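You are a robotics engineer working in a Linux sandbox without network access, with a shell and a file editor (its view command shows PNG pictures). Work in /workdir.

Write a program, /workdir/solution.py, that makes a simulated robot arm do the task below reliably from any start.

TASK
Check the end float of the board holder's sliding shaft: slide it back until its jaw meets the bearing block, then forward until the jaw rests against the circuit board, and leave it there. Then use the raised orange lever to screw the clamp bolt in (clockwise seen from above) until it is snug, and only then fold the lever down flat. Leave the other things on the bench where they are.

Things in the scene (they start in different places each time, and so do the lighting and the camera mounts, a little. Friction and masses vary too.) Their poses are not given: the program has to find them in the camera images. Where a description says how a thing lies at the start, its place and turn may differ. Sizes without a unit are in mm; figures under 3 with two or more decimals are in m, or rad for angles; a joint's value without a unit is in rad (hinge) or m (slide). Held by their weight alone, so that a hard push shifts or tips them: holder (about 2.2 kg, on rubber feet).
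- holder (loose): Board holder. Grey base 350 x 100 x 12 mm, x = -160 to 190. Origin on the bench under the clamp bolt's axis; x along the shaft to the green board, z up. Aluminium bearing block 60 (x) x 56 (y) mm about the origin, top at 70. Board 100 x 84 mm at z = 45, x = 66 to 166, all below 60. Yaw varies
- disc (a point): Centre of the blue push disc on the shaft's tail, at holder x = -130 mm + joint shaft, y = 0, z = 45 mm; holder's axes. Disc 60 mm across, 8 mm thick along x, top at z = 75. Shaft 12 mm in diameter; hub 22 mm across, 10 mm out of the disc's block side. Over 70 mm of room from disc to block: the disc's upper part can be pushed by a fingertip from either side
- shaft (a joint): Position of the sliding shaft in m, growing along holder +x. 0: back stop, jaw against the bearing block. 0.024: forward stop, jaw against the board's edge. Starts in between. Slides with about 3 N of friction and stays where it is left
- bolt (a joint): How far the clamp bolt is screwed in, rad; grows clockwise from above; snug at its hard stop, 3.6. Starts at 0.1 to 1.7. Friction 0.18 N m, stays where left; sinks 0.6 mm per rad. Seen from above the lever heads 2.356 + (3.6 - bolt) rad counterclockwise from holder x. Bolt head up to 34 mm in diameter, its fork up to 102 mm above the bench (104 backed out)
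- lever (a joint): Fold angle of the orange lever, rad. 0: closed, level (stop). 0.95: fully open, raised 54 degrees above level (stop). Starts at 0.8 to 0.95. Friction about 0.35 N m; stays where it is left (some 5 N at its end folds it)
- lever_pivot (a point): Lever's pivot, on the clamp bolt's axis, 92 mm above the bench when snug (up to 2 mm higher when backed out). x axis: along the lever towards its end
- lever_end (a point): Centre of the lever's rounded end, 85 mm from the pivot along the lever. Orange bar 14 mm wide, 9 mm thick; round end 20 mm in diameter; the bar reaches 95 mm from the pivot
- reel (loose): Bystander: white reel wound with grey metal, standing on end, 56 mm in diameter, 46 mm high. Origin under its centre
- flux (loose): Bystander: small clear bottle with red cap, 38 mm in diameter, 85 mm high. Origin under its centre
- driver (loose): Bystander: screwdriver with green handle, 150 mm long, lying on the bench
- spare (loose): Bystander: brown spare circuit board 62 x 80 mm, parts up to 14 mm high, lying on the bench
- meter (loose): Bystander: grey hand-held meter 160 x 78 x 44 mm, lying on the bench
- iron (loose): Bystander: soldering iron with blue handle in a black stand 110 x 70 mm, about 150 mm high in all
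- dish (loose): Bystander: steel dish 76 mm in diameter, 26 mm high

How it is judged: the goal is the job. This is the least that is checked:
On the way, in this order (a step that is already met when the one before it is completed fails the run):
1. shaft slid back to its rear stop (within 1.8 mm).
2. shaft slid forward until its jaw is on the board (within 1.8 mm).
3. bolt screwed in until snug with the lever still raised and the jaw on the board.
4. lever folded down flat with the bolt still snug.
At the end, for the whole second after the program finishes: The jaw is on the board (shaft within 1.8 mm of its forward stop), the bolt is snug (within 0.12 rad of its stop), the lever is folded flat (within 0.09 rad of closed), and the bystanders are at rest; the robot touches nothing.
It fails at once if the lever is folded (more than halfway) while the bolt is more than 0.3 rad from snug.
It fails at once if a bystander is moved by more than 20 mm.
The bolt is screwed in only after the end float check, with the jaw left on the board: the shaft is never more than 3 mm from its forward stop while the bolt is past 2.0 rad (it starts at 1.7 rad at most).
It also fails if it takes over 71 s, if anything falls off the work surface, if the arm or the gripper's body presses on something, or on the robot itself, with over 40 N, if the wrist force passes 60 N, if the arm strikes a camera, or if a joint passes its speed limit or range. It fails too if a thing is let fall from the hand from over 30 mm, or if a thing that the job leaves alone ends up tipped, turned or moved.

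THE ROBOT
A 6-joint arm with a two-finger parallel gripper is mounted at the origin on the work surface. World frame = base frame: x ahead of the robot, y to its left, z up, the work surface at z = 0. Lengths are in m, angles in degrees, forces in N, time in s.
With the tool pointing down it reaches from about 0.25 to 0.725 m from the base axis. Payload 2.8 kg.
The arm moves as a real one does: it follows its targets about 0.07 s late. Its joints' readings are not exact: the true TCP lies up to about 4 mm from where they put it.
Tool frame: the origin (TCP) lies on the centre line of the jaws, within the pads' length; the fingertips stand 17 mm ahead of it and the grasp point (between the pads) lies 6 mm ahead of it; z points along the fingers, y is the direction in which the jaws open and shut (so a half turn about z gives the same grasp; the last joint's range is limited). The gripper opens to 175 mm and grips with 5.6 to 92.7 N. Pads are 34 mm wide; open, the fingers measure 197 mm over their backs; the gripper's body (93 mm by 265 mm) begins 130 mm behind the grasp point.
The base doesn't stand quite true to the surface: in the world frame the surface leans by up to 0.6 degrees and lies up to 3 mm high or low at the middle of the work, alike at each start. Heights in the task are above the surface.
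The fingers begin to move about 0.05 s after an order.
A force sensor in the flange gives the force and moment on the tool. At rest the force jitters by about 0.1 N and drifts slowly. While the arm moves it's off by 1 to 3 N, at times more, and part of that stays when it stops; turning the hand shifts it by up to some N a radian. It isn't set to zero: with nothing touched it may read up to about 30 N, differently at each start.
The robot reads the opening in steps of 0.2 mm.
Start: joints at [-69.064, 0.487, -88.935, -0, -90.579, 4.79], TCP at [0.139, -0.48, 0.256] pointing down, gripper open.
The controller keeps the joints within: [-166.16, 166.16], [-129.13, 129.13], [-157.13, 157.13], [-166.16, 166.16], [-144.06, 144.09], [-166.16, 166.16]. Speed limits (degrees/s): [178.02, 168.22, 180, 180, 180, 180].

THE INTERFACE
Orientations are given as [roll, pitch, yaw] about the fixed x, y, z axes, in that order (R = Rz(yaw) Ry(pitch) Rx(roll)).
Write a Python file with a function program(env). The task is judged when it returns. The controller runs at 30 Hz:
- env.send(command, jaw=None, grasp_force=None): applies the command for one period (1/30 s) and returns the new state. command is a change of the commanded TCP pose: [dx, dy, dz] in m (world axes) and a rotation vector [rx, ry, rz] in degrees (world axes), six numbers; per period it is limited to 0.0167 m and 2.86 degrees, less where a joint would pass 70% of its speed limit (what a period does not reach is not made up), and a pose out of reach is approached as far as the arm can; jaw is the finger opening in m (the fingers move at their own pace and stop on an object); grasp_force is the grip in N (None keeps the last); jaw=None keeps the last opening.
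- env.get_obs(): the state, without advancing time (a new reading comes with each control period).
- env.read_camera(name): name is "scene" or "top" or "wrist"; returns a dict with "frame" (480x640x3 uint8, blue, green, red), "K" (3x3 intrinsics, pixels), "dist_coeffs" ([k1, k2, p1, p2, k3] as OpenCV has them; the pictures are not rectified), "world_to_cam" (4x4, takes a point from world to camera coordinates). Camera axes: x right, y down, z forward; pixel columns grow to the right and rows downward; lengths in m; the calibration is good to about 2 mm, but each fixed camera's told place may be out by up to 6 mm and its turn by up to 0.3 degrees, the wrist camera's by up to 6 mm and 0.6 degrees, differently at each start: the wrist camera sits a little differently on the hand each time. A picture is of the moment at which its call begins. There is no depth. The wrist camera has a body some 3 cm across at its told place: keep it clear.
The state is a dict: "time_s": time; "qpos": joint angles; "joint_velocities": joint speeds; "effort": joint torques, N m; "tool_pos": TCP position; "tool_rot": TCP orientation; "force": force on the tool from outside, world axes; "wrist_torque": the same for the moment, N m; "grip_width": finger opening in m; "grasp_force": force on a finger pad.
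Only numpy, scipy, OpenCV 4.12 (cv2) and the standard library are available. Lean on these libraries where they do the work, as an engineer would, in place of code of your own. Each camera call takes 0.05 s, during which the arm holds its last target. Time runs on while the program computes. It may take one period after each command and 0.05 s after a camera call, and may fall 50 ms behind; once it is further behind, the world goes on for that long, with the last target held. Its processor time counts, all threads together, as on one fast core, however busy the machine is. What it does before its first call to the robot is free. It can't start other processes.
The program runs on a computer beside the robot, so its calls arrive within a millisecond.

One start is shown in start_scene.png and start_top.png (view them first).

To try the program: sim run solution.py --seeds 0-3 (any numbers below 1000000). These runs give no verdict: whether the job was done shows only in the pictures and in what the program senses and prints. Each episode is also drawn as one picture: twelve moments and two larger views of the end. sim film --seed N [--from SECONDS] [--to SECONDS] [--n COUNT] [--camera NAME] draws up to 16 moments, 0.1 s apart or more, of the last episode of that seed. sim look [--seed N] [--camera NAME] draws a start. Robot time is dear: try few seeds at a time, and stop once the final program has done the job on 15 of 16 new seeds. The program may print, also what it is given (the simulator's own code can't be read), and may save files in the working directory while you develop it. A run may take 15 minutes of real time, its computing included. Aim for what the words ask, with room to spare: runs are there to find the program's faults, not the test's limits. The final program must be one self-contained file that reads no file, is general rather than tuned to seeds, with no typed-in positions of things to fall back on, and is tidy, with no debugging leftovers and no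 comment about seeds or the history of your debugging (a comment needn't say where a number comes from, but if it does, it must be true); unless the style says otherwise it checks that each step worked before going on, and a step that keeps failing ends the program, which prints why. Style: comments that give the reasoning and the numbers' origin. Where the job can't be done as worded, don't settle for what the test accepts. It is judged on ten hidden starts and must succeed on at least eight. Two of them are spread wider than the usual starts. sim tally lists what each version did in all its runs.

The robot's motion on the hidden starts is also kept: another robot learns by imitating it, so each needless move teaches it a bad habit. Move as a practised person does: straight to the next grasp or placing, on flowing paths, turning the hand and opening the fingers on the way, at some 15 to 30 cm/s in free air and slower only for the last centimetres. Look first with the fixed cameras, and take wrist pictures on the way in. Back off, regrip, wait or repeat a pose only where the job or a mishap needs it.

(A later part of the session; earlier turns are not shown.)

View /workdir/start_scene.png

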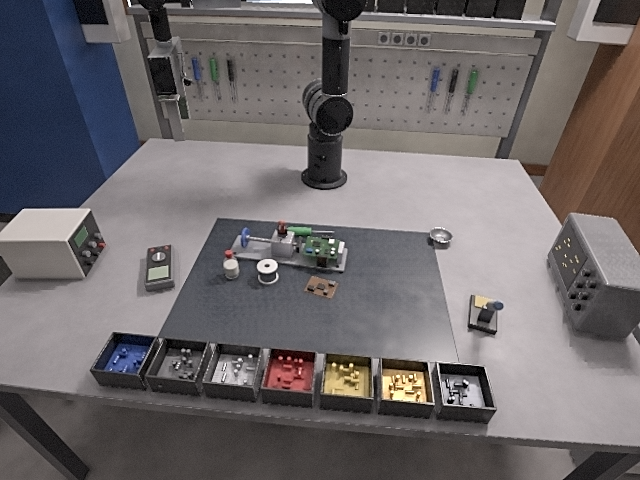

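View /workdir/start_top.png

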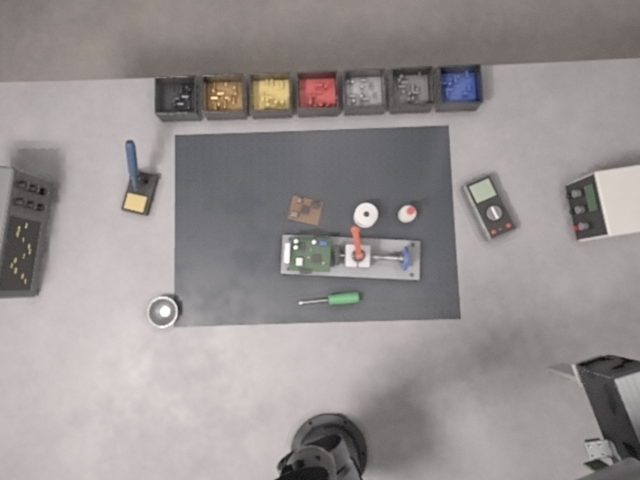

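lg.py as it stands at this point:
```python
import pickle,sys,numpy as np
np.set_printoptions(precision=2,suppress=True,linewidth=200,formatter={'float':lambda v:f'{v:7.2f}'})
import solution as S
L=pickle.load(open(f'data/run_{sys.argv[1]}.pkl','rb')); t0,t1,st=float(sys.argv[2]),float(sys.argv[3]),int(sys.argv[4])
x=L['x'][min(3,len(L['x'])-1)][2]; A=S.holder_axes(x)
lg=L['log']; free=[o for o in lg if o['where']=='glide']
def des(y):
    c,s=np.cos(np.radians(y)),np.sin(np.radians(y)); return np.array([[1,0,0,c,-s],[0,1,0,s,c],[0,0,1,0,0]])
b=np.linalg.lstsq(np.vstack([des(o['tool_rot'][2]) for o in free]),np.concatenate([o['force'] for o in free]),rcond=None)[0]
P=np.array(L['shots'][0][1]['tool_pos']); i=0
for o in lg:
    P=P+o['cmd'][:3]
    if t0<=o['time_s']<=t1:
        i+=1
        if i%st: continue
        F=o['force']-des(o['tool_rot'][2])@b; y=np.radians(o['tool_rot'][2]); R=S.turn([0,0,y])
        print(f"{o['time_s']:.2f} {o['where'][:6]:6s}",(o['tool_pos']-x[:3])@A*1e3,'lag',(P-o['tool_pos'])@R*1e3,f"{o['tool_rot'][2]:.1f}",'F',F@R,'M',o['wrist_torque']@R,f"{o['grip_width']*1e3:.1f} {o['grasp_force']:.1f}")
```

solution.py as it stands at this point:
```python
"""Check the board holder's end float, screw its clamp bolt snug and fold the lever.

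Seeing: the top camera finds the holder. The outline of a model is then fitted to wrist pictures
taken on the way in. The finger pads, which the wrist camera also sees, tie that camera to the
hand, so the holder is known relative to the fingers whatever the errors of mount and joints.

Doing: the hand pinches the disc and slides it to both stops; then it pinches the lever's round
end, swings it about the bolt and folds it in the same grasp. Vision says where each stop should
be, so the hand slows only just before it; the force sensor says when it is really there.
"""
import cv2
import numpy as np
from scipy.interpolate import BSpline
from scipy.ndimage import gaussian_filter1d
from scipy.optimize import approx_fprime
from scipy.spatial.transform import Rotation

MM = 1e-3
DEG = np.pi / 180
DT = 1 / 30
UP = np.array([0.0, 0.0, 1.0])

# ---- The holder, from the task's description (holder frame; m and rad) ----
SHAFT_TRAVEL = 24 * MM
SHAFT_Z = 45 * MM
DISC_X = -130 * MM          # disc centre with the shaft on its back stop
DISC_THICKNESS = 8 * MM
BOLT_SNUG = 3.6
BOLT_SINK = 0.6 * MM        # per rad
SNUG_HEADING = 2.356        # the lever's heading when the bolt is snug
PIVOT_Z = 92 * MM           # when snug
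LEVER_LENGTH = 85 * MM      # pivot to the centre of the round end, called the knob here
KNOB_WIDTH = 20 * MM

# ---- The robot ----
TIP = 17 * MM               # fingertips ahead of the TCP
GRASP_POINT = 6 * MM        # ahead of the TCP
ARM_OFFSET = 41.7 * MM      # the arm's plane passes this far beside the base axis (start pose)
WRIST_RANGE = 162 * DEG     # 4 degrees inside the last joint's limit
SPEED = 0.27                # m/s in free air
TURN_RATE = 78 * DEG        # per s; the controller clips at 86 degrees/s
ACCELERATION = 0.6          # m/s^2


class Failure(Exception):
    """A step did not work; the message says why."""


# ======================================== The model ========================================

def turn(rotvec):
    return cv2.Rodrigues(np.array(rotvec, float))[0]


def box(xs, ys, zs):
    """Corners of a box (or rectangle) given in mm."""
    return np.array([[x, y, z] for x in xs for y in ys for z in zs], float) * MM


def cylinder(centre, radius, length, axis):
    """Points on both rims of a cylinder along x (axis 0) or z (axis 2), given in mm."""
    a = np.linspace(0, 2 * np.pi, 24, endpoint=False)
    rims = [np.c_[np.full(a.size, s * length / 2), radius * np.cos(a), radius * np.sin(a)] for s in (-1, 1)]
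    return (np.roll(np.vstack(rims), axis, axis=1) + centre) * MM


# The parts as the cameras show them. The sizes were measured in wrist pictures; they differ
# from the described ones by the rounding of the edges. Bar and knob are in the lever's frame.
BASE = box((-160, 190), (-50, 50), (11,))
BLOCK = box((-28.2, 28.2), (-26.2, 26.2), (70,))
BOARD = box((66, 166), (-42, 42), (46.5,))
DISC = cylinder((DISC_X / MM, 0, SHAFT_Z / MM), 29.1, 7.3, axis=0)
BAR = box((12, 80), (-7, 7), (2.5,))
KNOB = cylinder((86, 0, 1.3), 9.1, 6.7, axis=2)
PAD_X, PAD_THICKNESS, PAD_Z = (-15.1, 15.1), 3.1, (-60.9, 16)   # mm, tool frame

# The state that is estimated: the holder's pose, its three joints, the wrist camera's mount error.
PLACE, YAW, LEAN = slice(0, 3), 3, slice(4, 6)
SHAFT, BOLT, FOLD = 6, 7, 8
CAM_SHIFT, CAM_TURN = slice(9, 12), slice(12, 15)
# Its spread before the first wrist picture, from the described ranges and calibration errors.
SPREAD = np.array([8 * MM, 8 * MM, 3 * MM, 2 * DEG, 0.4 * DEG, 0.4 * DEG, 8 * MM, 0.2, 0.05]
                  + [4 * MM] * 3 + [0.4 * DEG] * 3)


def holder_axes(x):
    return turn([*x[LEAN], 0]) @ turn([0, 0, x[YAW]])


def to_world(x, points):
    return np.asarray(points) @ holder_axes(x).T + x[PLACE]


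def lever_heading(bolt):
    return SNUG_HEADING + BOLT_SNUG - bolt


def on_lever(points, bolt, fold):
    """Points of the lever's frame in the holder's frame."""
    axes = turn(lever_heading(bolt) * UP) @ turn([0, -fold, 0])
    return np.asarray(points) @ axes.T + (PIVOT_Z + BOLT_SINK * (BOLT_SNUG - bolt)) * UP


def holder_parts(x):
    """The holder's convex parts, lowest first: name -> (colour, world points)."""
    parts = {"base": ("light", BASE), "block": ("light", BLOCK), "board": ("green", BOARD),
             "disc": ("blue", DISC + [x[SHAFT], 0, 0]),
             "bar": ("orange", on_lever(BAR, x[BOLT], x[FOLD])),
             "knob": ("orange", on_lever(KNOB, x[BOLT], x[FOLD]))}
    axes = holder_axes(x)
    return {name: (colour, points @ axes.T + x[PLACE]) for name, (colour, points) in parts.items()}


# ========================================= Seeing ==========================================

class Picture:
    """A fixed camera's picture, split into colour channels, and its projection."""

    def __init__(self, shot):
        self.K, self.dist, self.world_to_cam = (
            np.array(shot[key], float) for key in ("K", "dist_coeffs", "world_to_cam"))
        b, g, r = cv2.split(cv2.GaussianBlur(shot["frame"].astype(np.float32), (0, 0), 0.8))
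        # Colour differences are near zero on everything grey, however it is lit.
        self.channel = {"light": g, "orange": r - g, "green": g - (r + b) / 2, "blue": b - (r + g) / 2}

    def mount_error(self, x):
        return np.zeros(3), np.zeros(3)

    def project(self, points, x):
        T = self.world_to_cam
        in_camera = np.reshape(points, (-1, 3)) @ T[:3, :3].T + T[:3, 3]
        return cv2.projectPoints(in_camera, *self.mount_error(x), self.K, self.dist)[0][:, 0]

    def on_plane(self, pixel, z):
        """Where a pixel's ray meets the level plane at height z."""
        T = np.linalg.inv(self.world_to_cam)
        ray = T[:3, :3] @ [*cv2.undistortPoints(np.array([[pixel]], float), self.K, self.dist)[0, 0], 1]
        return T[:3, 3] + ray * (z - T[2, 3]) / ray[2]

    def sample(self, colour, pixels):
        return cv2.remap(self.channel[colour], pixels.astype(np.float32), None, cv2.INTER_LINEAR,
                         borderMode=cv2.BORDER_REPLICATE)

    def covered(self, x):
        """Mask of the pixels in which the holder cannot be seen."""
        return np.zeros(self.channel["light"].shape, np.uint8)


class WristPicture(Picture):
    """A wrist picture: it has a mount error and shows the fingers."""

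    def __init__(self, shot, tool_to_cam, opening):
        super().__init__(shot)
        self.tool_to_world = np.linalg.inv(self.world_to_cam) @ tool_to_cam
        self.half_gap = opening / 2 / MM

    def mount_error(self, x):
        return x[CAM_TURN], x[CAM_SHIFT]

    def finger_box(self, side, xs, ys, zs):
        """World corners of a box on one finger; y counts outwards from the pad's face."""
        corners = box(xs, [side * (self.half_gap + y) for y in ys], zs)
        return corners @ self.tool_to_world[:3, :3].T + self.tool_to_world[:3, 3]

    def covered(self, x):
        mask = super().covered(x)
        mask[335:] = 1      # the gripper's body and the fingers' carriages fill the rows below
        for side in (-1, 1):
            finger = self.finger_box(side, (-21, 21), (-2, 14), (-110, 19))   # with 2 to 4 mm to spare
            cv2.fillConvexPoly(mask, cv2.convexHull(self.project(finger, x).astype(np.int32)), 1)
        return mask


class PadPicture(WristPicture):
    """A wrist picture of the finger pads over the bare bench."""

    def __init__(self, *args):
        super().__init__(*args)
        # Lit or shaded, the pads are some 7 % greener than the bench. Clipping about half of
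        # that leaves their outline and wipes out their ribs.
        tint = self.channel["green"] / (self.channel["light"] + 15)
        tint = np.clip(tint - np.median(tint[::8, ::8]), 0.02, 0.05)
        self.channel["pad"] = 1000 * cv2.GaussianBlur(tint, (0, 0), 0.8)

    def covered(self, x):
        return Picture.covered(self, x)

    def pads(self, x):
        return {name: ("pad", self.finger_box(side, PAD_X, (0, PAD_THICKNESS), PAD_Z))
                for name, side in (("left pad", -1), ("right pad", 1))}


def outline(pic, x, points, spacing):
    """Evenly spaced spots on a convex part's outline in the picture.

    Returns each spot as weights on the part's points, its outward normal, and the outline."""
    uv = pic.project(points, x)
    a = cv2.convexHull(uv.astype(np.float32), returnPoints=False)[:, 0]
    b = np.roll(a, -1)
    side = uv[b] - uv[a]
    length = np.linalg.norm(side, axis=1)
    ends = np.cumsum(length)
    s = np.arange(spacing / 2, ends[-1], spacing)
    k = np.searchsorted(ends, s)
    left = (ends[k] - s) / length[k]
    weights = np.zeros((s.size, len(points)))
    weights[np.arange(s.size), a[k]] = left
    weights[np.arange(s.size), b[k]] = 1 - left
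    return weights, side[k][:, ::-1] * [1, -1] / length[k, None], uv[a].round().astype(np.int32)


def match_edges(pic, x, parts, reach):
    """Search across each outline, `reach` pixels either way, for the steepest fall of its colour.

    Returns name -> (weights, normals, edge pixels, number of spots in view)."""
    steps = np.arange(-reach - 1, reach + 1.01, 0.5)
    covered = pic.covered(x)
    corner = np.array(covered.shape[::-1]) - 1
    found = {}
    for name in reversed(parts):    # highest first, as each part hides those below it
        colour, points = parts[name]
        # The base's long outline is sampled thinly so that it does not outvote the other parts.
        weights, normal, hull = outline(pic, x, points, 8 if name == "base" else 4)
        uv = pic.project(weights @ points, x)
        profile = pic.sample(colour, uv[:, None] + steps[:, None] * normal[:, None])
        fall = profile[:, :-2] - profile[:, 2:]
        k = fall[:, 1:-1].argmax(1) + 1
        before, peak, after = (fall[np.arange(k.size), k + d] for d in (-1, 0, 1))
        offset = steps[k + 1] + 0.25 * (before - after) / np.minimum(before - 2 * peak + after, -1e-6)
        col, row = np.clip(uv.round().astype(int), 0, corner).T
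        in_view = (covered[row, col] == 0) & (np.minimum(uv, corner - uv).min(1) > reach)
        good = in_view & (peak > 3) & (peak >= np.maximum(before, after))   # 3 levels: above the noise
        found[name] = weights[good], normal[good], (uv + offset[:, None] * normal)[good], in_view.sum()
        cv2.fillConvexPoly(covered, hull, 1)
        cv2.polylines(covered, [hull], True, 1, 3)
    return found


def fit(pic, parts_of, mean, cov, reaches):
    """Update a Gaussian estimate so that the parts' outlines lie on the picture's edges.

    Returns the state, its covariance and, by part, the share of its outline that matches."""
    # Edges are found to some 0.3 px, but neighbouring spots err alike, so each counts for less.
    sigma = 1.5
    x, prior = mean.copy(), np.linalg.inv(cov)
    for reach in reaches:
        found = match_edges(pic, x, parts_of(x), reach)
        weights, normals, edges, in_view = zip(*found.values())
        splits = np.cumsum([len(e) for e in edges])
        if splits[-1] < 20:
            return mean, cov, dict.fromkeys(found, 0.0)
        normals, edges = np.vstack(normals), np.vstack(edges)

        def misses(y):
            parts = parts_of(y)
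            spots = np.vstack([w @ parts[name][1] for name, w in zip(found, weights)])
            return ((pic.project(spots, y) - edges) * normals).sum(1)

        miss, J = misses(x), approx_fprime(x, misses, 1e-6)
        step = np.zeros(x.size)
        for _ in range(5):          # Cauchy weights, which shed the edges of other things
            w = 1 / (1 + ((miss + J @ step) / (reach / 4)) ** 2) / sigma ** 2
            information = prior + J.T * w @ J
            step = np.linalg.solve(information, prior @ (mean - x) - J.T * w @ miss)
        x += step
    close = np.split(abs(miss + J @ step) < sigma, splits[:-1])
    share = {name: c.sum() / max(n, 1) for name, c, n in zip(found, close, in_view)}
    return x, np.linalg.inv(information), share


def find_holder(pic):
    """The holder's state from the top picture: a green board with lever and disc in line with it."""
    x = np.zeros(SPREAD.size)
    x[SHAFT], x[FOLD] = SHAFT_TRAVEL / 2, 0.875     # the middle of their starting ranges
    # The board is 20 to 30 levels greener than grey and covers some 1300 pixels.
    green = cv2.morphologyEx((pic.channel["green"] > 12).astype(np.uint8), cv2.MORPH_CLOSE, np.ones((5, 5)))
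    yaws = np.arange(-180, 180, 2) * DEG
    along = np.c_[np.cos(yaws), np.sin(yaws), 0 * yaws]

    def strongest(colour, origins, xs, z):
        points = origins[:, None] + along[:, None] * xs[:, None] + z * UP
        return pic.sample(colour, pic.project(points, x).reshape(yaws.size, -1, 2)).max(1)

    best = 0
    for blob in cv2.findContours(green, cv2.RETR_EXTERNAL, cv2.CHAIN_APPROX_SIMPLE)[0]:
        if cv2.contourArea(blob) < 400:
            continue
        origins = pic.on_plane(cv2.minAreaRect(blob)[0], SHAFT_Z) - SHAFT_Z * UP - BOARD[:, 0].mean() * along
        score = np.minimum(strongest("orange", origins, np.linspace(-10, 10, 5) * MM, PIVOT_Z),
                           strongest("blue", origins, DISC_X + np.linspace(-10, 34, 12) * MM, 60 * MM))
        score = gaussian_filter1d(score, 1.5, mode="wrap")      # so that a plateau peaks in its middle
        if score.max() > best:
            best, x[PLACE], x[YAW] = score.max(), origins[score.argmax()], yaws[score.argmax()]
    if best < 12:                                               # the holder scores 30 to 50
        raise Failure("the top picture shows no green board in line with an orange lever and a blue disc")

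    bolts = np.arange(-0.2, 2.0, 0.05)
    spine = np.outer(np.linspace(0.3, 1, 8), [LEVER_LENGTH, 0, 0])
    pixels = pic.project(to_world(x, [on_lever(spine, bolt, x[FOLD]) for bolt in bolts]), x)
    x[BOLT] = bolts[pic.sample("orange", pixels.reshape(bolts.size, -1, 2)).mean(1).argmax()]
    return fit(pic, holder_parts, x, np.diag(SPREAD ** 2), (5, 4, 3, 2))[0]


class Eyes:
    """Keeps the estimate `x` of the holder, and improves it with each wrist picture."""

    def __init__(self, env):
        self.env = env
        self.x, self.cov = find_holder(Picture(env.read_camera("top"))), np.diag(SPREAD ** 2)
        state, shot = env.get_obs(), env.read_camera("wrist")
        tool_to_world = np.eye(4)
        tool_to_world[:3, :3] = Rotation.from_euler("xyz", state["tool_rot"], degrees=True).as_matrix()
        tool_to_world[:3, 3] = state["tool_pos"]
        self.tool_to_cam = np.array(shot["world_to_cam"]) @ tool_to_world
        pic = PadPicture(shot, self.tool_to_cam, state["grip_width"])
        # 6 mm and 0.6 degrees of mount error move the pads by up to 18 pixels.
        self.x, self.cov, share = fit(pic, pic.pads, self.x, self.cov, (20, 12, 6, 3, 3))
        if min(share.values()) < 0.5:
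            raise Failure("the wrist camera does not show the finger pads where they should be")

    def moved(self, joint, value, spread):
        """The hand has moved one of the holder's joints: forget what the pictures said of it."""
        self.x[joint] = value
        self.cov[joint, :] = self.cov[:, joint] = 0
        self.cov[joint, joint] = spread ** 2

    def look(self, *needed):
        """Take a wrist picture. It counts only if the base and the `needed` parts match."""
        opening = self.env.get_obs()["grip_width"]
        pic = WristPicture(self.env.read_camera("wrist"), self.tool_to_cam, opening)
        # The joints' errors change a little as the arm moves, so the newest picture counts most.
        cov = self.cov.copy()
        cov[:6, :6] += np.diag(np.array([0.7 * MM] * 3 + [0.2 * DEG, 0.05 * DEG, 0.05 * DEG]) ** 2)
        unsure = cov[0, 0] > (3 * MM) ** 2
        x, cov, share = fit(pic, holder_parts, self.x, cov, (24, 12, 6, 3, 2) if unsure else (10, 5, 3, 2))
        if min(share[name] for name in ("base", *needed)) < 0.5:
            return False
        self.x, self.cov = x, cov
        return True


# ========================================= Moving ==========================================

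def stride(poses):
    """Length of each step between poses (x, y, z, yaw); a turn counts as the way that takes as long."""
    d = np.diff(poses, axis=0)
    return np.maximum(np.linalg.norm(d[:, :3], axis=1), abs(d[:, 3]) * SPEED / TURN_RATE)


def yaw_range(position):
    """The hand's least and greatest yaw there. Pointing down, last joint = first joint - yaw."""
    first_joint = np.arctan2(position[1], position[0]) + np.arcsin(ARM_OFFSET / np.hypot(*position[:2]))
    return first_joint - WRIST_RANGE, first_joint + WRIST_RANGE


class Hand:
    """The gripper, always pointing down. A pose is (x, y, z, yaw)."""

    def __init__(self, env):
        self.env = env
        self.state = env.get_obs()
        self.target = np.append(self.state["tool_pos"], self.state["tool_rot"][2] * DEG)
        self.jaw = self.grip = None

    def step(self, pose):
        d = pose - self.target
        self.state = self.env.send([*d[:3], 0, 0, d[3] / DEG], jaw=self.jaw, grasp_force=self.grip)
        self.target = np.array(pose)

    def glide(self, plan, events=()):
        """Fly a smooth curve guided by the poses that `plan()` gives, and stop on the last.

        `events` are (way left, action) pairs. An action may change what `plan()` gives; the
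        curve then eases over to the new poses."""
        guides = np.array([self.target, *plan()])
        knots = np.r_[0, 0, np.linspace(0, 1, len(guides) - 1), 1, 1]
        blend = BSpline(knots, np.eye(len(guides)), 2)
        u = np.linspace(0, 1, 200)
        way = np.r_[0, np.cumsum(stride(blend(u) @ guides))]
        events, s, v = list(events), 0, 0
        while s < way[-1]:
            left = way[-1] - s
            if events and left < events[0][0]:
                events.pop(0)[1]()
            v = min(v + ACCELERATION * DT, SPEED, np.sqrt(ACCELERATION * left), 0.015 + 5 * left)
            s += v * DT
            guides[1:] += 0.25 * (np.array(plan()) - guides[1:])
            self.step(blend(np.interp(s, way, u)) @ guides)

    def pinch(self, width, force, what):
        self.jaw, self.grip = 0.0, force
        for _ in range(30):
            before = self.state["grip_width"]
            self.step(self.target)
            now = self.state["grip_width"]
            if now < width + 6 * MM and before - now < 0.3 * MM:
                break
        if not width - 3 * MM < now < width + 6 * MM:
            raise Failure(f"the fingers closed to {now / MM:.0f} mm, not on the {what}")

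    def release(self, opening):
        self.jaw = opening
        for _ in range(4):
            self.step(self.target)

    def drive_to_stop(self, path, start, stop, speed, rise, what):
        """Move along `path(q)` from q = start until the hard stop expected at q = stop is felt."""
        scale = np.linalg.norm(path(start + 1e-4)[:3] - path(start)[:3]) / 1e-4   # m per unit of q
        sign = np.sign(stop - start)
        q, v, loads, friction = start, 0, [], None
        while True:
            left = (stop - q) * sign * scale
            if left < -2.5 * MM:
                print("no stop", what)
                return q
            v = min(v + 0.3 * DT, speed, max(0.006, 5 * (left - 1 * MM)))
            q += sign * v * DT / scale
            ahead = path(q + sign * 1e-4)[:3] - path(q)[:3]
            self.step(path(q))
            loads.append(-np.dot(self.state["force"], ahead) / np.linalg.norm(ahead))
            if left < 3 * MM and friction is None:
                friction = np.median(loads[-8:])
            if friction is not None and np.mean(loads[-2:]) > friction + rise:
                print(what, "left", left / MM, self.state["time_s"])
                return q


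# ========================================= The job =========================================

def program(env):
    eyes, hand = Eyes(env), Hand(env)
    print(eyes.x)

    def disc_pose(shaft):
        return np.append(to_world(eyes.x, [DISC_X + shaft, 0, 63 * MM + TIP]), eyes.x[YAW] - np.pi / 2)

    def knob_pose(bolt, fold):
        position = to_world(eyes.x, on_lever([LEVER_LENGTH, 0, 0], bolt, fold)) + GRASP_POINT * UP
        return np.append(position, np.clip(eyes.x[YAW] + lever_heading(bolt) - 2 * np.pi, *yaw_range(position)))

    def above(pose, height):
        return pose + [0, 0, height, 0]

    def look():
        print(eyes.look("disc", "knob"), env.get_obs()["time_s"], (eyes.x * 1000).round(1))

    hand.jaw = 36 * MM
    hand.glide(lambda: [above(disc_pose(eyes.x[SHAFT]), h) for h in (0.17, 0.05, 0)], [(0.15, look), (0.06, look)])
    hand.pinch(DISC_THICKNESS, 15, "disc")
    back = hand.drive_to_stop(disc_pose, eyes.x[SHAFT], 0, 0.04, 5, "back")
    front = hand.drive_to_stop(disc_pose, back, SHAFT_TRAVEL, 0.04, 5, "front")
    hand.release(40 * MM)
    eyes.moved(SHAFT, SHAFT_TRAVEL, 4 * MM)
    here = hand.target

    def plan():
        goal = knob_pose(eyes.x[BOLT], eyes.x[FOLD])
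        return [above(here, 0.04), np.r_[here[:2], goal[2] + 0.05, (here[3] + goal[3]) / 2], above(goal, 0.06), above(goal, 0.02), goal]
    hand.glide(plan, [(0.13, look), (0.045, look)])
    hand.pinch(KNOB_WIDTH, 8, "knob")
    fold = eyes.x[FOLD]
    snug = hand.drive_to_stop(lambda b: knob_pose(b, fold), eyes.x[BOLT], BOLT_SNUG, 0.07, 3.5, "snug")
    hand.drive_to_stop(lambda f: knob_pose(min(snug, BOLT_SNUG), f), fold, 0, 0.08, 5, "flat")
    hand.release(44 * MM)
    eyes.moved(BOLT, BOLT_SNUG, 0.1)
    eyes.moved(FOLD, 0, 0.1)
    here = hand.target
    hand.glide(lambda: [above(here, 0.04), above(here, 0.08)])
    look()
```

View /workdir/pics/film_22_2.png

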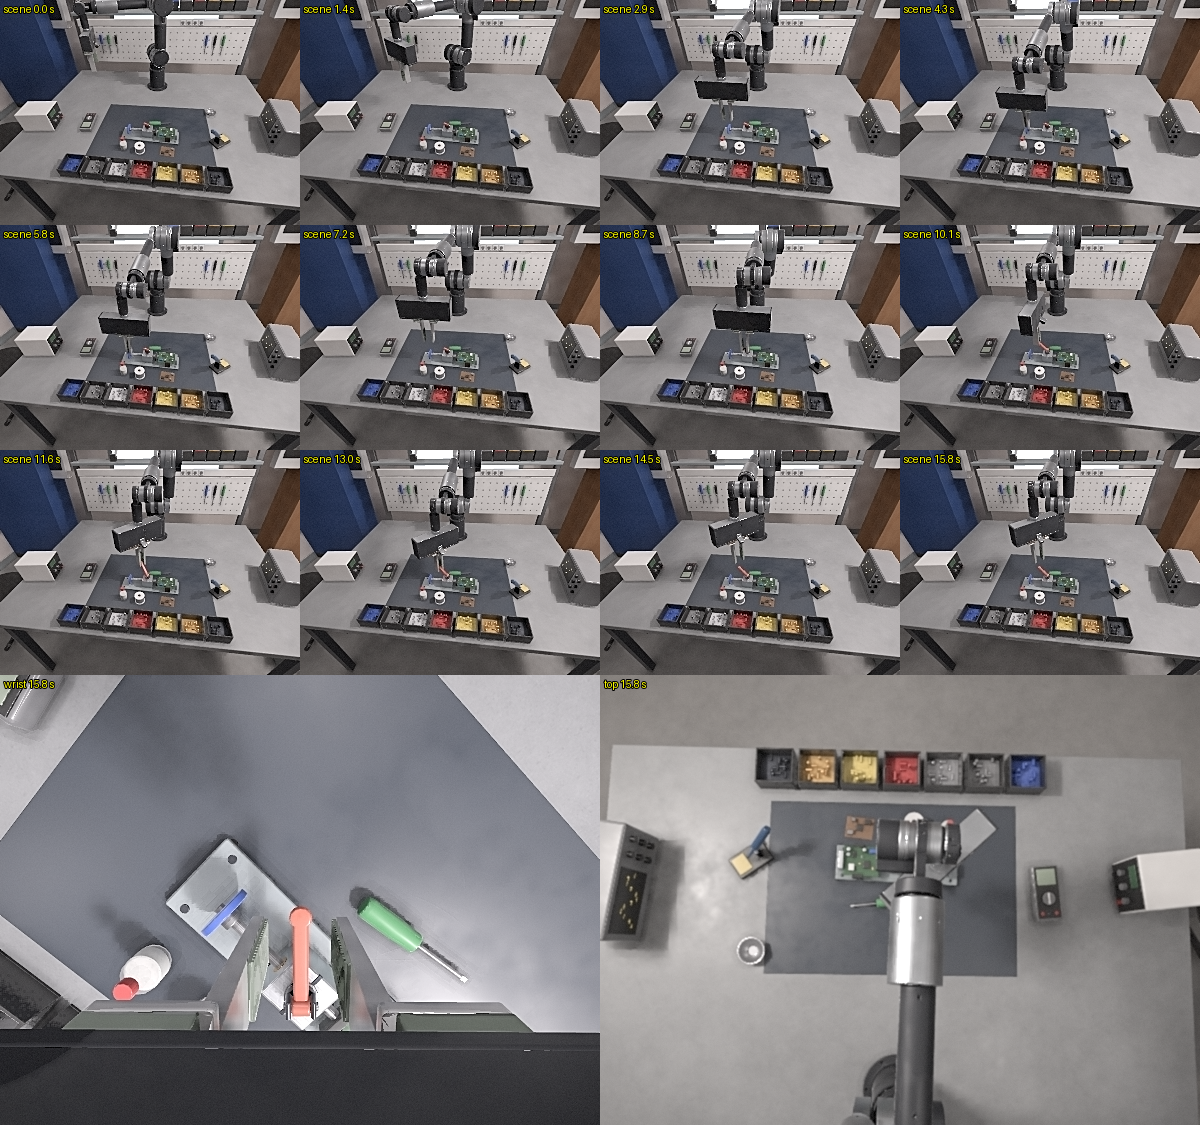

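```bash
cd /workdir; python - <<'E'
s=open('solution.py').read()
s=s[:s.index('# ========================================= Moving')]
a=s.index('Doing:'); b=s.index('"""\nimport')
s=s[:a]+'''Doing: the fingers straddle the disc and push it to both stops; then, closed, they swing the
lever's round end about the bolt, hop onto it and press it down. Nothing is gripped: the holder
tips under some 6 N at the raised lever's end, and a grip would pass on every small error of the
arm as a far greater force. Vision says where each stop should be, so the hand slows only just
before it; the force sensor says when it is really there.
'''+s[b:]
s=s.replace('''KNOB_WIDTH = 20 * MM
''','''KNOB_RADIUS = 10 * MM
KNOB_THICKNESS = 9 * MM
''')
s=s.replace('''GRASP_POINT = 6 * MM        # ahead of the TCP
''','''FINGER = 11 * MM            # a finger's thickness: (197 - 175) / 2
SENSOR_ARM = 0.28           # force sensor to fingertips: measured moment over force when pushing
''')
s=s.replace('''ACCELERATION = 0.6          # m/s^2
''','''ACCELERATION = 0.6          # m/s^2
CREEP = 0.006               # m/s into a stop: the arm's 0.07 s lag then overruns by 0.4 mm
''')
s+='''# ========================================= Moving ==========================================

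def raised(pose, height):
    return pose + [0, 0, height, 0]


def stride(poses):
    """Length of each step between poses; a turn counts as the way that takes as long."""
    d = np.diff(poses, axis=0)
    return np.maximum(np.linalg.norm(d[:, :3], axis=1), abs(d[:, 3]) * SPEED / TURN_RATE)


def reachable_yaw(position, yaw):
    """The nearest yaw the wrist allows there. Pointing down, last joint = first joint - yaw."""
    first_joint = np.arctan2(position[1], position[0]) + np.arcsin(ARM_OFFSET / np.hypot(*position[:2]))
    return np.clip(yaw, first_joint - WRIST_RANGE, first_joint + WRIST_RANGE)


class Hand:
    """The gripper, always pointing down. A pose is (x, y, z, yaw)."""

    def __init__(self, env):
        self.env = env
        self.state = env.get_obs()
        self.target = np.append(self.state["tool_pos"], self.state["tool_rot"][2] * DEG)
        self.jaw = None

    def step(self, pose):
        d = pose - self.target
        # 40 N holds the fingers at their opening against the 10 N or so that they push with.
        self.state = self.env.send([*d[:3], 0, 0, d[3] / DEG], jaw=self.jaw, grasp_force=40)
        self.target = np.array(pose)

    def tip_force(self):
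        """Force on the fingertips, with the sensor's unknown offset.

        The level part is taken from the moment, which is some ten times quieter in motion."""
        return np.cross(UP, self.state["wrist_torque"]) / SENSOR_ARM + self.state["force"][2] * UP

    def glide(self, plan, events=(), end_speed=0.02):
        """Fly a smooth curve guided by the poses that `plan()` gives, and end on the last.

        The curve touches the middle of each leg between two guides. `events` are (leg, action)
        pairs, leg 1.0 being the middle of the leg after the first guide. An action may change
        what `plan()` gives; the curve then eases over to the new poses."""
        guides = np.array([self.target, *plan()])
        legs = len(guides) - 2
        blend = BSpline(np.r_[0, 0, np.arange(legs + 1), legs, legs], np.eye(len(guides)), 2)
        u = np.linspace(0, legs, 300)
        way = np.r_[0, np.cumsum(stride(blend(u) @ guides))]
        events, s, v, unloaded = list(events), 0, 0, self.tip_force()[2]
        while s < way[-1]:
            if events and np.interp(s, way, u) >= events[0][0]:
                events.pop(0)[1]()
            left = way[-1] - s
            v = min(v + ACCELERATION * DT, SPEED, np.sqrt(end_speed ** 2 + ACCELERATION * left), end_speed + 6 * left)
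            s += v * DT
            guides[1:] += 0.25 * (np.array(plan()) - guides[1:])
            self.step(blend(np.interp(s, way, u)) @ guides)
            if self.tip_force()[2] > unloaded + 15:     # free flight reads up to some 5 N
                raise Failure("the fingers came down on something")

    def push_to_stop(self, path, start, stop, speed, rise, what):
        """Push along `path(q)` from q = start until a hard stop is felt near q = stop.

        A stop is a load `rise` N above the sliding friction. Returns the q reached. Joint
        friction can leave the arm millimetres behind its target, so the way left is always
        reckoned from where the hand really is."""
        sign = np.sign(stop - start)
        q, v, loads, near = start, 0, [], False
        while True:
            tangent = (path(q + sign * 1e-4) - path(q)) / 1e-4
            scale = np.linalg.norm(tangent[:3])         # m of way per unit of q
            ahead = tangent[:3] / scale
            lag = (self.target[:3] - self.state["tool_pos"]) @ ahead
            left = (stop - q) * sign * scale + lag
            loads.append(-self.tip_force() @ ahead)
            if not near:
                # A high percentile, as the load dips whenever the arm hesitates.
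                friction = np.percentile(loads[-18:-3] or loads[:1], 75)
            near = near or left < 4 * MM
            if near and np.mean(loads[-2:]) > friction + rise:
                return stop - sign * left / scale
            if loads[-1] > friction + 12 or lag > 15 * MM:
                raise Failure(f"blocked {left / MM:.0f} mm before {what}")
            if left < -5 * MM:
                raise Failure(f"felt nothing at {what}")
            v = min(v + ACCELERATION * DT / 2, speed, TURN_RATE * scale / max(abs(tangent[3]), 1e-9),
                    max(CREEP, 4 * (left - 1 * MM)))
            q += sign * v * DT / scale
            self.step(path(q))


# ========================================= The job =========================================

class Job:
    """The three steps, and the hand poses they use, all derived from the eyes' estimate."""

    FORK_OPEN = 30 * MM         # 11 mm of room on each side of the disc on the way down and up
    FORK = 11 * MM              # while pushing: 3 mm of play, so that only one pad touches

    def __init__(self, env):
        self.eyes, self.hand = Eyes(env), Hand(env)
        self.yaw_offset = self.choose_yaw_offset()
        self.seen = set()

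    # ---- Poses ----

    def choose_yaw_offset(self):
        """Hand yaw minus lever heading: a multiple of a half turn that suits the wrist's range.

        The hand turns with the lever, by up to 200 degrees. Where the wrist runs out, the finger
        meets the knob askew. Up to 25 degrees of that is harmless, so of the offsets that keep
        within it the one nearest the hand's present yaw is taken."""
        x = self.eyes.x

        def cost(offset):
            skews = []
            for bolt in (x[BOLT], BOLT_SNUG):
                yaw = x[YAW] + lever_heading(bolt) + offset
                skews.append(abs(reachable_yaw(self.knob(bolt, x[FOLD]), yaw) - yaw))
            return max(*skews, 25 * DEG), abs(x[YAW] + lever_heading(x[BOLT]) + offset - self.hand.target[3])

        return min(np.arange(-4, 2) * np.pi, key=cost)

    def knob(self, bolt, fold):
        return to_world(self.eyes.x, on_lever([LEVER_LENGTH, 0, 0], bolt, fold))

    def on_disc(self, shaft):
        """Centred on the disc, fingertips at 63 mm: 7 above the hub, 12 below the disc's top."""
        x = self.eyes.x
        position = to_world(x, [DISC_X + shaft, 0, 63 * MM + TIP])
        # Jaws along the shaft, in the half turn that the lever will need, if the wrist allows.
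        wanted = x[YAW] + 1.5 * np.pi + self.yaw_offset
        yaw = min(wanted + np.array([0, -np.pi, np.pi]), key=lambda a: abs(reachable_yaw(position, a) - a))
        return np.append(position, yaw)

    def beside_knob(self, bolt, fold):
        """The closed fingers' back against the knob, on its counterclockwise side, 9 mm deep."""
        knob = self.knob(bolt, fold)
        yaw = reachable_yaw(knob, self.eyes.x[YAW] + lever_heading(bolt) + self.yaw_offset)
        return np.append(knob + turn((yaw - self.yaw_offset) * UP) @ [0, KNOB_RADIUS + FINGER, TIP - 9 * MM], yaw)

    def on_knob(self, bolt, fold, yaw):
        """Fingertips on the knob's highest point, the far end of its upper rim."""
        top = on_lever([LEVER_LENGTH + KNOB_RADIUS, 0, KNOB_THICKNESS / 2], bolt, fold)
        return np.append(to_world(self.eyes.x, top) + TIP * UP, yaw)

    # ---- Moves ----

    def look(self):
        self.seen |= self.eyes.look()

    def require_seen(self, part):
        if part not in self.seen:
            raise Failure(f"the wrist camera did not find the {part}")

    def safe_height(self):
        """TCP height at which the fingertips pass 25 mm over the fully raised lever (174 mm)."""
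        return self.eyes.x[PLACE][2] + 199 * MM + TIP

    def descend_on(self, goal, events):
        """Arc over the lever's height to the pose `goal()`, and come straight down on it."""
        here = self.hand.target
        self.seen = set()

        def plan():
            end = goal()
            over = raised(end, self.safe_height() - end[2])
            up = np.r_[here[:2], max(here[2], over[2]), (here[3] + end[3]) / 2]
            first = (here + over) / 2 if here[2] >= over[2] else up
            return [first, over, raised(end, 20 * MM), end]

        self.hand.glide(plan, events)

    # ---- Steps ----

    def check_end_float(self):
        eyes, hand = self.eyes, self.hand

        def last_look():
            self.look()
            self.require_seen("disc")

        hand.jaw = self.FORK_OPEN
        self.descend_on(lambda: self.on_disc(eyes.x[SHAFT]), [(1.5, self.look), (2.1, last_look)])
        hand.jaw = self.FORK
        play = self.FORK - DISC_THICKNESS
        start = eyes.x[SHAFT]
        eyes.moved(SHAFT, SHAFT_TRAVEL, 4 * MM)
        # 5 N over the shaft's 3 N of friction is unmistakable, and half what would shift the holder.
        back = hand.push_to_stop(self.on_disc, start, -play / 2, 0.05, 5, "the shaft's back stop")
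        front = hand.push_to_stop(self.on_disc, back, SHAFT_TRAVEL + play / 2, 0.05, 5, "the board")
        travel = front - back - play
        print(f"end float {travel / MM:.1f} mm", back, front)
        if abs(travel - SHAFT_TRAVEL) > 1.5 * MM:
            raise Failure(f"the stops felt were {travel / MM:.1f} mm apart")

    def go_to_lever(self):
        eyes, hand = self.eyes, self.hand

        def close_fingers():
            self.look()
            hand.jaw = 0.0

        def last_look():
            self.look()
            self.require_seen("knob")

        hand.jaw = self.FORK_OPEN
        self.descend_on(lambda: self.beside_knob(eyes.x[BOLT] - 0.11, eyes.x[FOLD]), [(0.45, close_fingers), (1.6, last_look)])

    def tighten(self):
        eyes, hand = self.eyes, self.hand
        start, fold = eyes.x[BOLT] - 0.11, eyes.x[FOLD]
        eyes.moved(BOLT, BOLT_SNUG, 0.1)
        bolt = hand.push_to_stop(lambda b: self.beside_knob(b, fold), start, BOLT_SNUG, 0.1, 2.5, "the bolt's stop")
        print(f"bolt snug at {bolt:.2f} rad")

    def fold(self):
        eyes, hand = self.eyes, self.hand
        here, fold = hand.target, eyes.x[FOLD] + 0.08

        def press(f):
            return self.on_knob(BOLT_SNUG - 0.04 * f / fold + 0.01, f, here[3])

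        clear = self.beside_knob(BOLT_SNUG - 0.05, eyes.x[FOLD])
        top = press(fold)
        hand.glide(lambda: [raised(clear, 4 * MM), raised(clear, top[2] - clear[2] + 4 * MM), top], end_speed=0.04)
        eyes.moved(FOLD, 0, 0.1)
        reached = hand.push_to_stop(press, fold, 0, 0.1, 5, "the lever's stop")
        print(f"lever flat at {reached:.3f} rad")
        here = hand.target

        def open_fingers():
            hand.jaw = 50 * MM
        hand.glide(lambda: [raised(here, 35 * MM), raised(here, 70 * MM)], [(0.2, open_fingers)])
        self.look()


def program(env):
    job = Job(env)
    job.check_end_float()
    job.go_to_lever()
    job.tighten()
    job.fold()
'''
s=s.replace('''    def look(self, *needed):
        """Take a wrist picture. It counts only if the base and the `needed` parts match."""''','''    def look(self):
        """Take a wrist picture, and return the names of the parts found in it."""''')
s=s.replace('''        if min(share[name] for name in ("base", *needed)) < 0.5:
            return False
        self.x, self.cov = x, cov
        return True
''','''        self.share = share
        found = {name for name in share if share[name] > 0.5}
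        if len(found) < 3:          # too little agrees for the fit to be trusted
            return set()
        self.x, self.cov = x, cov
        return found
''')
open('solution.py','w').write(s)
s=open('wrap.txt').read()
s=s.replace("s.x.copy())); return r","s.x.copy())); print('   %.2f'%env.get_obs()['time_s'],np.array2string(s.x/_U,precision=2,suppress_small=True,max_line_width=200),' '.join(f'{k}:{v:.2f}' for k,v in _sh[0].items())); return r")
s=s.replace("_program = program\n","""_program = program
_U=np.array([MM]*3+[DEG]*3+[MM,1,1]+[MM]*3+[DEG]*3)
_fit=fit; _sh=[0]
def fit(*a):
    r=_fit(*a); _sh[0]=r[2]; return r
""")
open('wrap.txt','w').write(s)
E
sed -i '/self.share = share/d' solution.py
sed -i "s/F=o\['force'\]-des(o\['tool_rot'\]\[2\])@b;/F=o['force']-des(o['tool_rot'][2])@b; G=tf(o)-des(o['tool_rot'][2])@bm;/; s/'M',o\['wrist_torque'\]@R/'G',(G@R)[:2]/; s/^P=np/tf=lambda o:np.cross([0,0,1],o['wrist_torque'])\/.28\nbm=np.linalg.lstsq(np.vstack([des(o['tool_rot'][2]) for o in free]),np.concatenate([tf(o) for o in free]),rcond=None)[0]\nP=np/" lg.py
cat solution.py wrap.txt > dev.py; sim run dev.py --seeds 2; python lg.py 8295 3.0 16 2
```

```text
seed 2: stopped at 5.23 s: the program stopped with an error, or used up its computing time (5.23 s)
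  peaks (forces smoothed over 0.04 s; joint_speed as a share of its limit): {'wrist_N': 8.3, 'joint_speed': 0.19}
  printed:
    Traceback (most recent call last):
      File "/workdir/dev.py", line 615, in program
        try: _program(W())
             ~~~~~~~~^^^^^
      File "/workdir/dev.py", line 590, in program
        job.check_end_float()
        ~~~~~~~~~~~~~~~~~~~^^
      File "/workdir/dev.py", line 539, in check_end_float
        back = hand.push_to_stop(self.on_disc, start, -play / 2, 0.05, 5, "the shaft's back stop")
      File "/workdir/dev.py", line 434, in push_to_stop
        raise Failure(f"felt nothing at {what}")
    program.Failure: felt nothing at the shaft's back stop
       2.48 [625.62  -4.13  -2.15  88.9   -0.17   0.03  13.03   1.24   0.83   0.91   3.53   1.29  -0.06   0.05   0.33] knob:0.87 bar:0.47 disc:0.56 board:0.27 block:0.83 base:0.83
       2.83 [625.13  -5.05  -3.07  88.76  -0.33  -0.01  12.85   1.24   0.83   1.02   3.61   1.28  -0.04   0.03   0.32] knob:0.81 bar:0.42 disc:1.00 board:0.54 block:0.85 base:0.95
    key 8295
seed 2 drawn, picture: /workdir/pics/film_23_2.png
1 run
3.03 glide  [-115.61   -1.76  124.58] lag [  -1.55   -1.66  -14.39] -1.0 F [   0.55   -0.75    0.98] G [  -0.10   -0.12] 30.0 0.0
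3.10 glide  [-115.49   -1.09  113.70] lag [  -0.97   -1.78  -12.25] -1.0 F [   0.16    0.22   -0.88] G [  -0.17   -0.10] 30.0 0.0
3.17 glide  [-115.55   -0.75  104.01] lag [  -0.68   -1.70   -9.90] -1.1 F [   0.68   -0.09   -0.14] G [  -0.02   -0.06] 30.0 0.0
3.23 glide  [-115.89   -0.51   95.86] lag [  -0.47   -1.32   -7.67] -1.1 F [   0.37   -2.28   -0.70] G [  -0.07   -0.10] 30.0 0.0
3.30 glide  [-116.30   -0.30   89.41] lag [  -0.27   -0.89   -5.37] -1.1 F [   0.49   -1.33   -0.16] G [  -0.05   -0.13] 30.0 0.0
3.37 glide  [-116.67   -0.12   84.86] lag [  -0.10   -0.49   -3.48] -1.2 F [   0.12   -0.60   -0.17] G [  -0.04   -0.13] 30.0 0.0
3.43 glide  [-116.96   -0.11   82.11] lag [  -0.10   -0.19   -2.11] -1.2 F [   0.15   -0.13   -0.34] G [  -0.04   -0.10] 30.0 0.0
3.50 push_t [-117.25   -0.11   80.86] lag [  -0.11   -0.90   -0.86] -1.2 F [   0.07   -0.29   -0.03] G [  -0.09    0.01] 29.0 0.0
3.57 push_t [-118.20    0.01   80.64] lag [   0.01   -2.28   -0.63] -1.2 F [  -0.01    0.47    0.57] G [  -0.09    0.15] 18.4 0.0
3.63 push_t [-120.30    0.51   80.20] lag [   0.50   -3.34   -0.19] -1.2 F [   1.20    7.23    2.50] G [   1.31    5.35] 12.9 1.9
3.70 push_t [-123.31    0.62   80.03] lag [   0.62   -2.84   -0.02] -1.2 F [  -0.84    2.15    4.02] G [  -0.90    3.00] 11.4 1.7
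3.77 push_t [-126.20    0.47   79.97] lag [   0.47   -1.67    0.03] -1.2 F [  -3.20    3.34    2.79] G [  -2.25    2.98] 11.1 1.6
3.83 push_t [-128.29    0.31   79.89] lag [   0.31   -0.58    0.11] -1.3 F [  -3.05    2.93    2.60] G [  -2.51    2.80] 11.1 1.6
3.90 push_t [-129.45    0.15   79.85] lag [   0.16    0.09    0.15] -1.3 F [  -2.94    2.68    1.62] G [  -2.79    2.72] 11.1 1.5
3.97 push_t [-129.90    0.07   79.85] lag [   0.07    0.14    0.14] -1.3 F [  -2.94    2.64    0.50] G [  -2.64    2.73] 11.1 1.5
4.03 push_t [-130.10    0.07   79.89] lag [   0.07   -0.06    0.11] -1.2 F [  -2.19    2.83   -1.29] G [  -2.39    2.76] 11.1 1.5
4.10 push_t [-130.33    0.07   79.91] lag [   0.07   -0.23    0.08] -1.2 F [  -1.97    2.55   -2.19] G [  -2.17    2.73] 11.1 1.5
4.17 push_t [-130.66   -0.03   79.99] lag [  -0.02   -0.30    0.01] -1.2 F [  -2.41    2.66   -2.27] G [  -1.80    2.71] 11.1 1.5
4.23 push_t [-131.07   -0.18   80.16] lag [  -0.18   -0.29   -0.17] -1.2 F [  -1.89    2.80   -1.83] G [  -1.36    2.72] 11.1 1.5
4.30 push_t [-131.51   -0.28   80.33] lag [  -0.28   -0.25   -0.33] -1.2 F [  -0.65    2.60   -2.36] G [  -1.12    2.74] 11.1 1.5
4.37 push_t [-131.90   -0.34   80.43] lag [  -0.34   -0.26   -0.43] -1.2 F [  -0.48    4.83   -3.29] G [  -0.83    4.92] 11.1 2.7
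4.43 push_t [-132.04   -0.32   80.40] lag [  -0.32   -0.53   -0.40] -1.2 F [   0.14    7.48   -2.72] G [  -0.40    7.15] 11.1 3.8
4.50 push_t [-132.22   -0.35   80.41] lag [  -0.35   -0.74   -0.41] -1.2 F [   0.00    8.20   -2.59] G [  -0.39    7.10] 11.1 3.8
4.57 push_t [-132.53   -0.39   80.41] lag [  -0.39   -0.83   -0.41] -1.2 F [   0.27    7.66   -2.85] G [  -0.30    7.00] 11.1 3.8
4.63 push_t [-132.91   -0.42   80.41] lag [  -0.42   -0.85   -0.41] -1.2 F [   0.24    7.47   -2.84] G [  -0.21    7.01] 11.1 3.7
4.70 push_t [-133.31   -0.46   80.42] lag [  -0.46   -0.85   -0.42] -1.2 F [   0.11    7.12   -2.57] G [  -0.17    6.96] 11.1 3.7
4.77 push_t [-133.73   -0.46   80.41] lag [  -0.46   -0.84   -0.41] -1.2 F [   0.46    7.72   -3.05] G [  -0.06    6.98] 11.1 3.7
4.83 push_t [-134.13   -0.47   80.41] lag [  -0.47   -0.84   -0.41] -1.2 F [   0.94    7.57   -3.06] G [  -0.02    6.92] 11.1 3.7
4.90 push_t [-134.53   -0.49   80.43] lag [  -0.49   -0.83   -0.43] -1.2 F [   0.32    7.34   -3.36] G [  -0.01    6.94] 11.1 3.7
4.97 push_t [-134.93   -0.51   80.43] lag [  -0.50   -0.83   -0.43] -1.2 F [   0.45    7.16   -3.17] G [   0.03    6.95] 11.1 3.7
5.03 push_t [-135.32   -0.51   80.42] lag [  -0.51   -0.84   -0.42] -1.2 F [  -0.19    7.59   -3.99] G [   0.00    6.96] 11.1 3.7
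5.10 push_t [-135.72   -0.51   80.42] lag [  -0.51   -0.84   -0.42] -1.2 F [   0.80    7.10   -3.70] G [   0.05    6.99] 11.1 3.7
5.17 push_t [-136.13   -0.52   80.43] lag [  -0.52   -0.84   -0.43] -1.2 F [   0.28    7.00   -3.65] G [   0.05    6.96] 11.1 3.7
5.23 push_t [-136.52   -0.51   80.42] lag [  -0.51   -0.84   -0.42] -1.2 F [   0.33    7.41   -3.34] G [   0.01    6.99] 11.1 3.7
```

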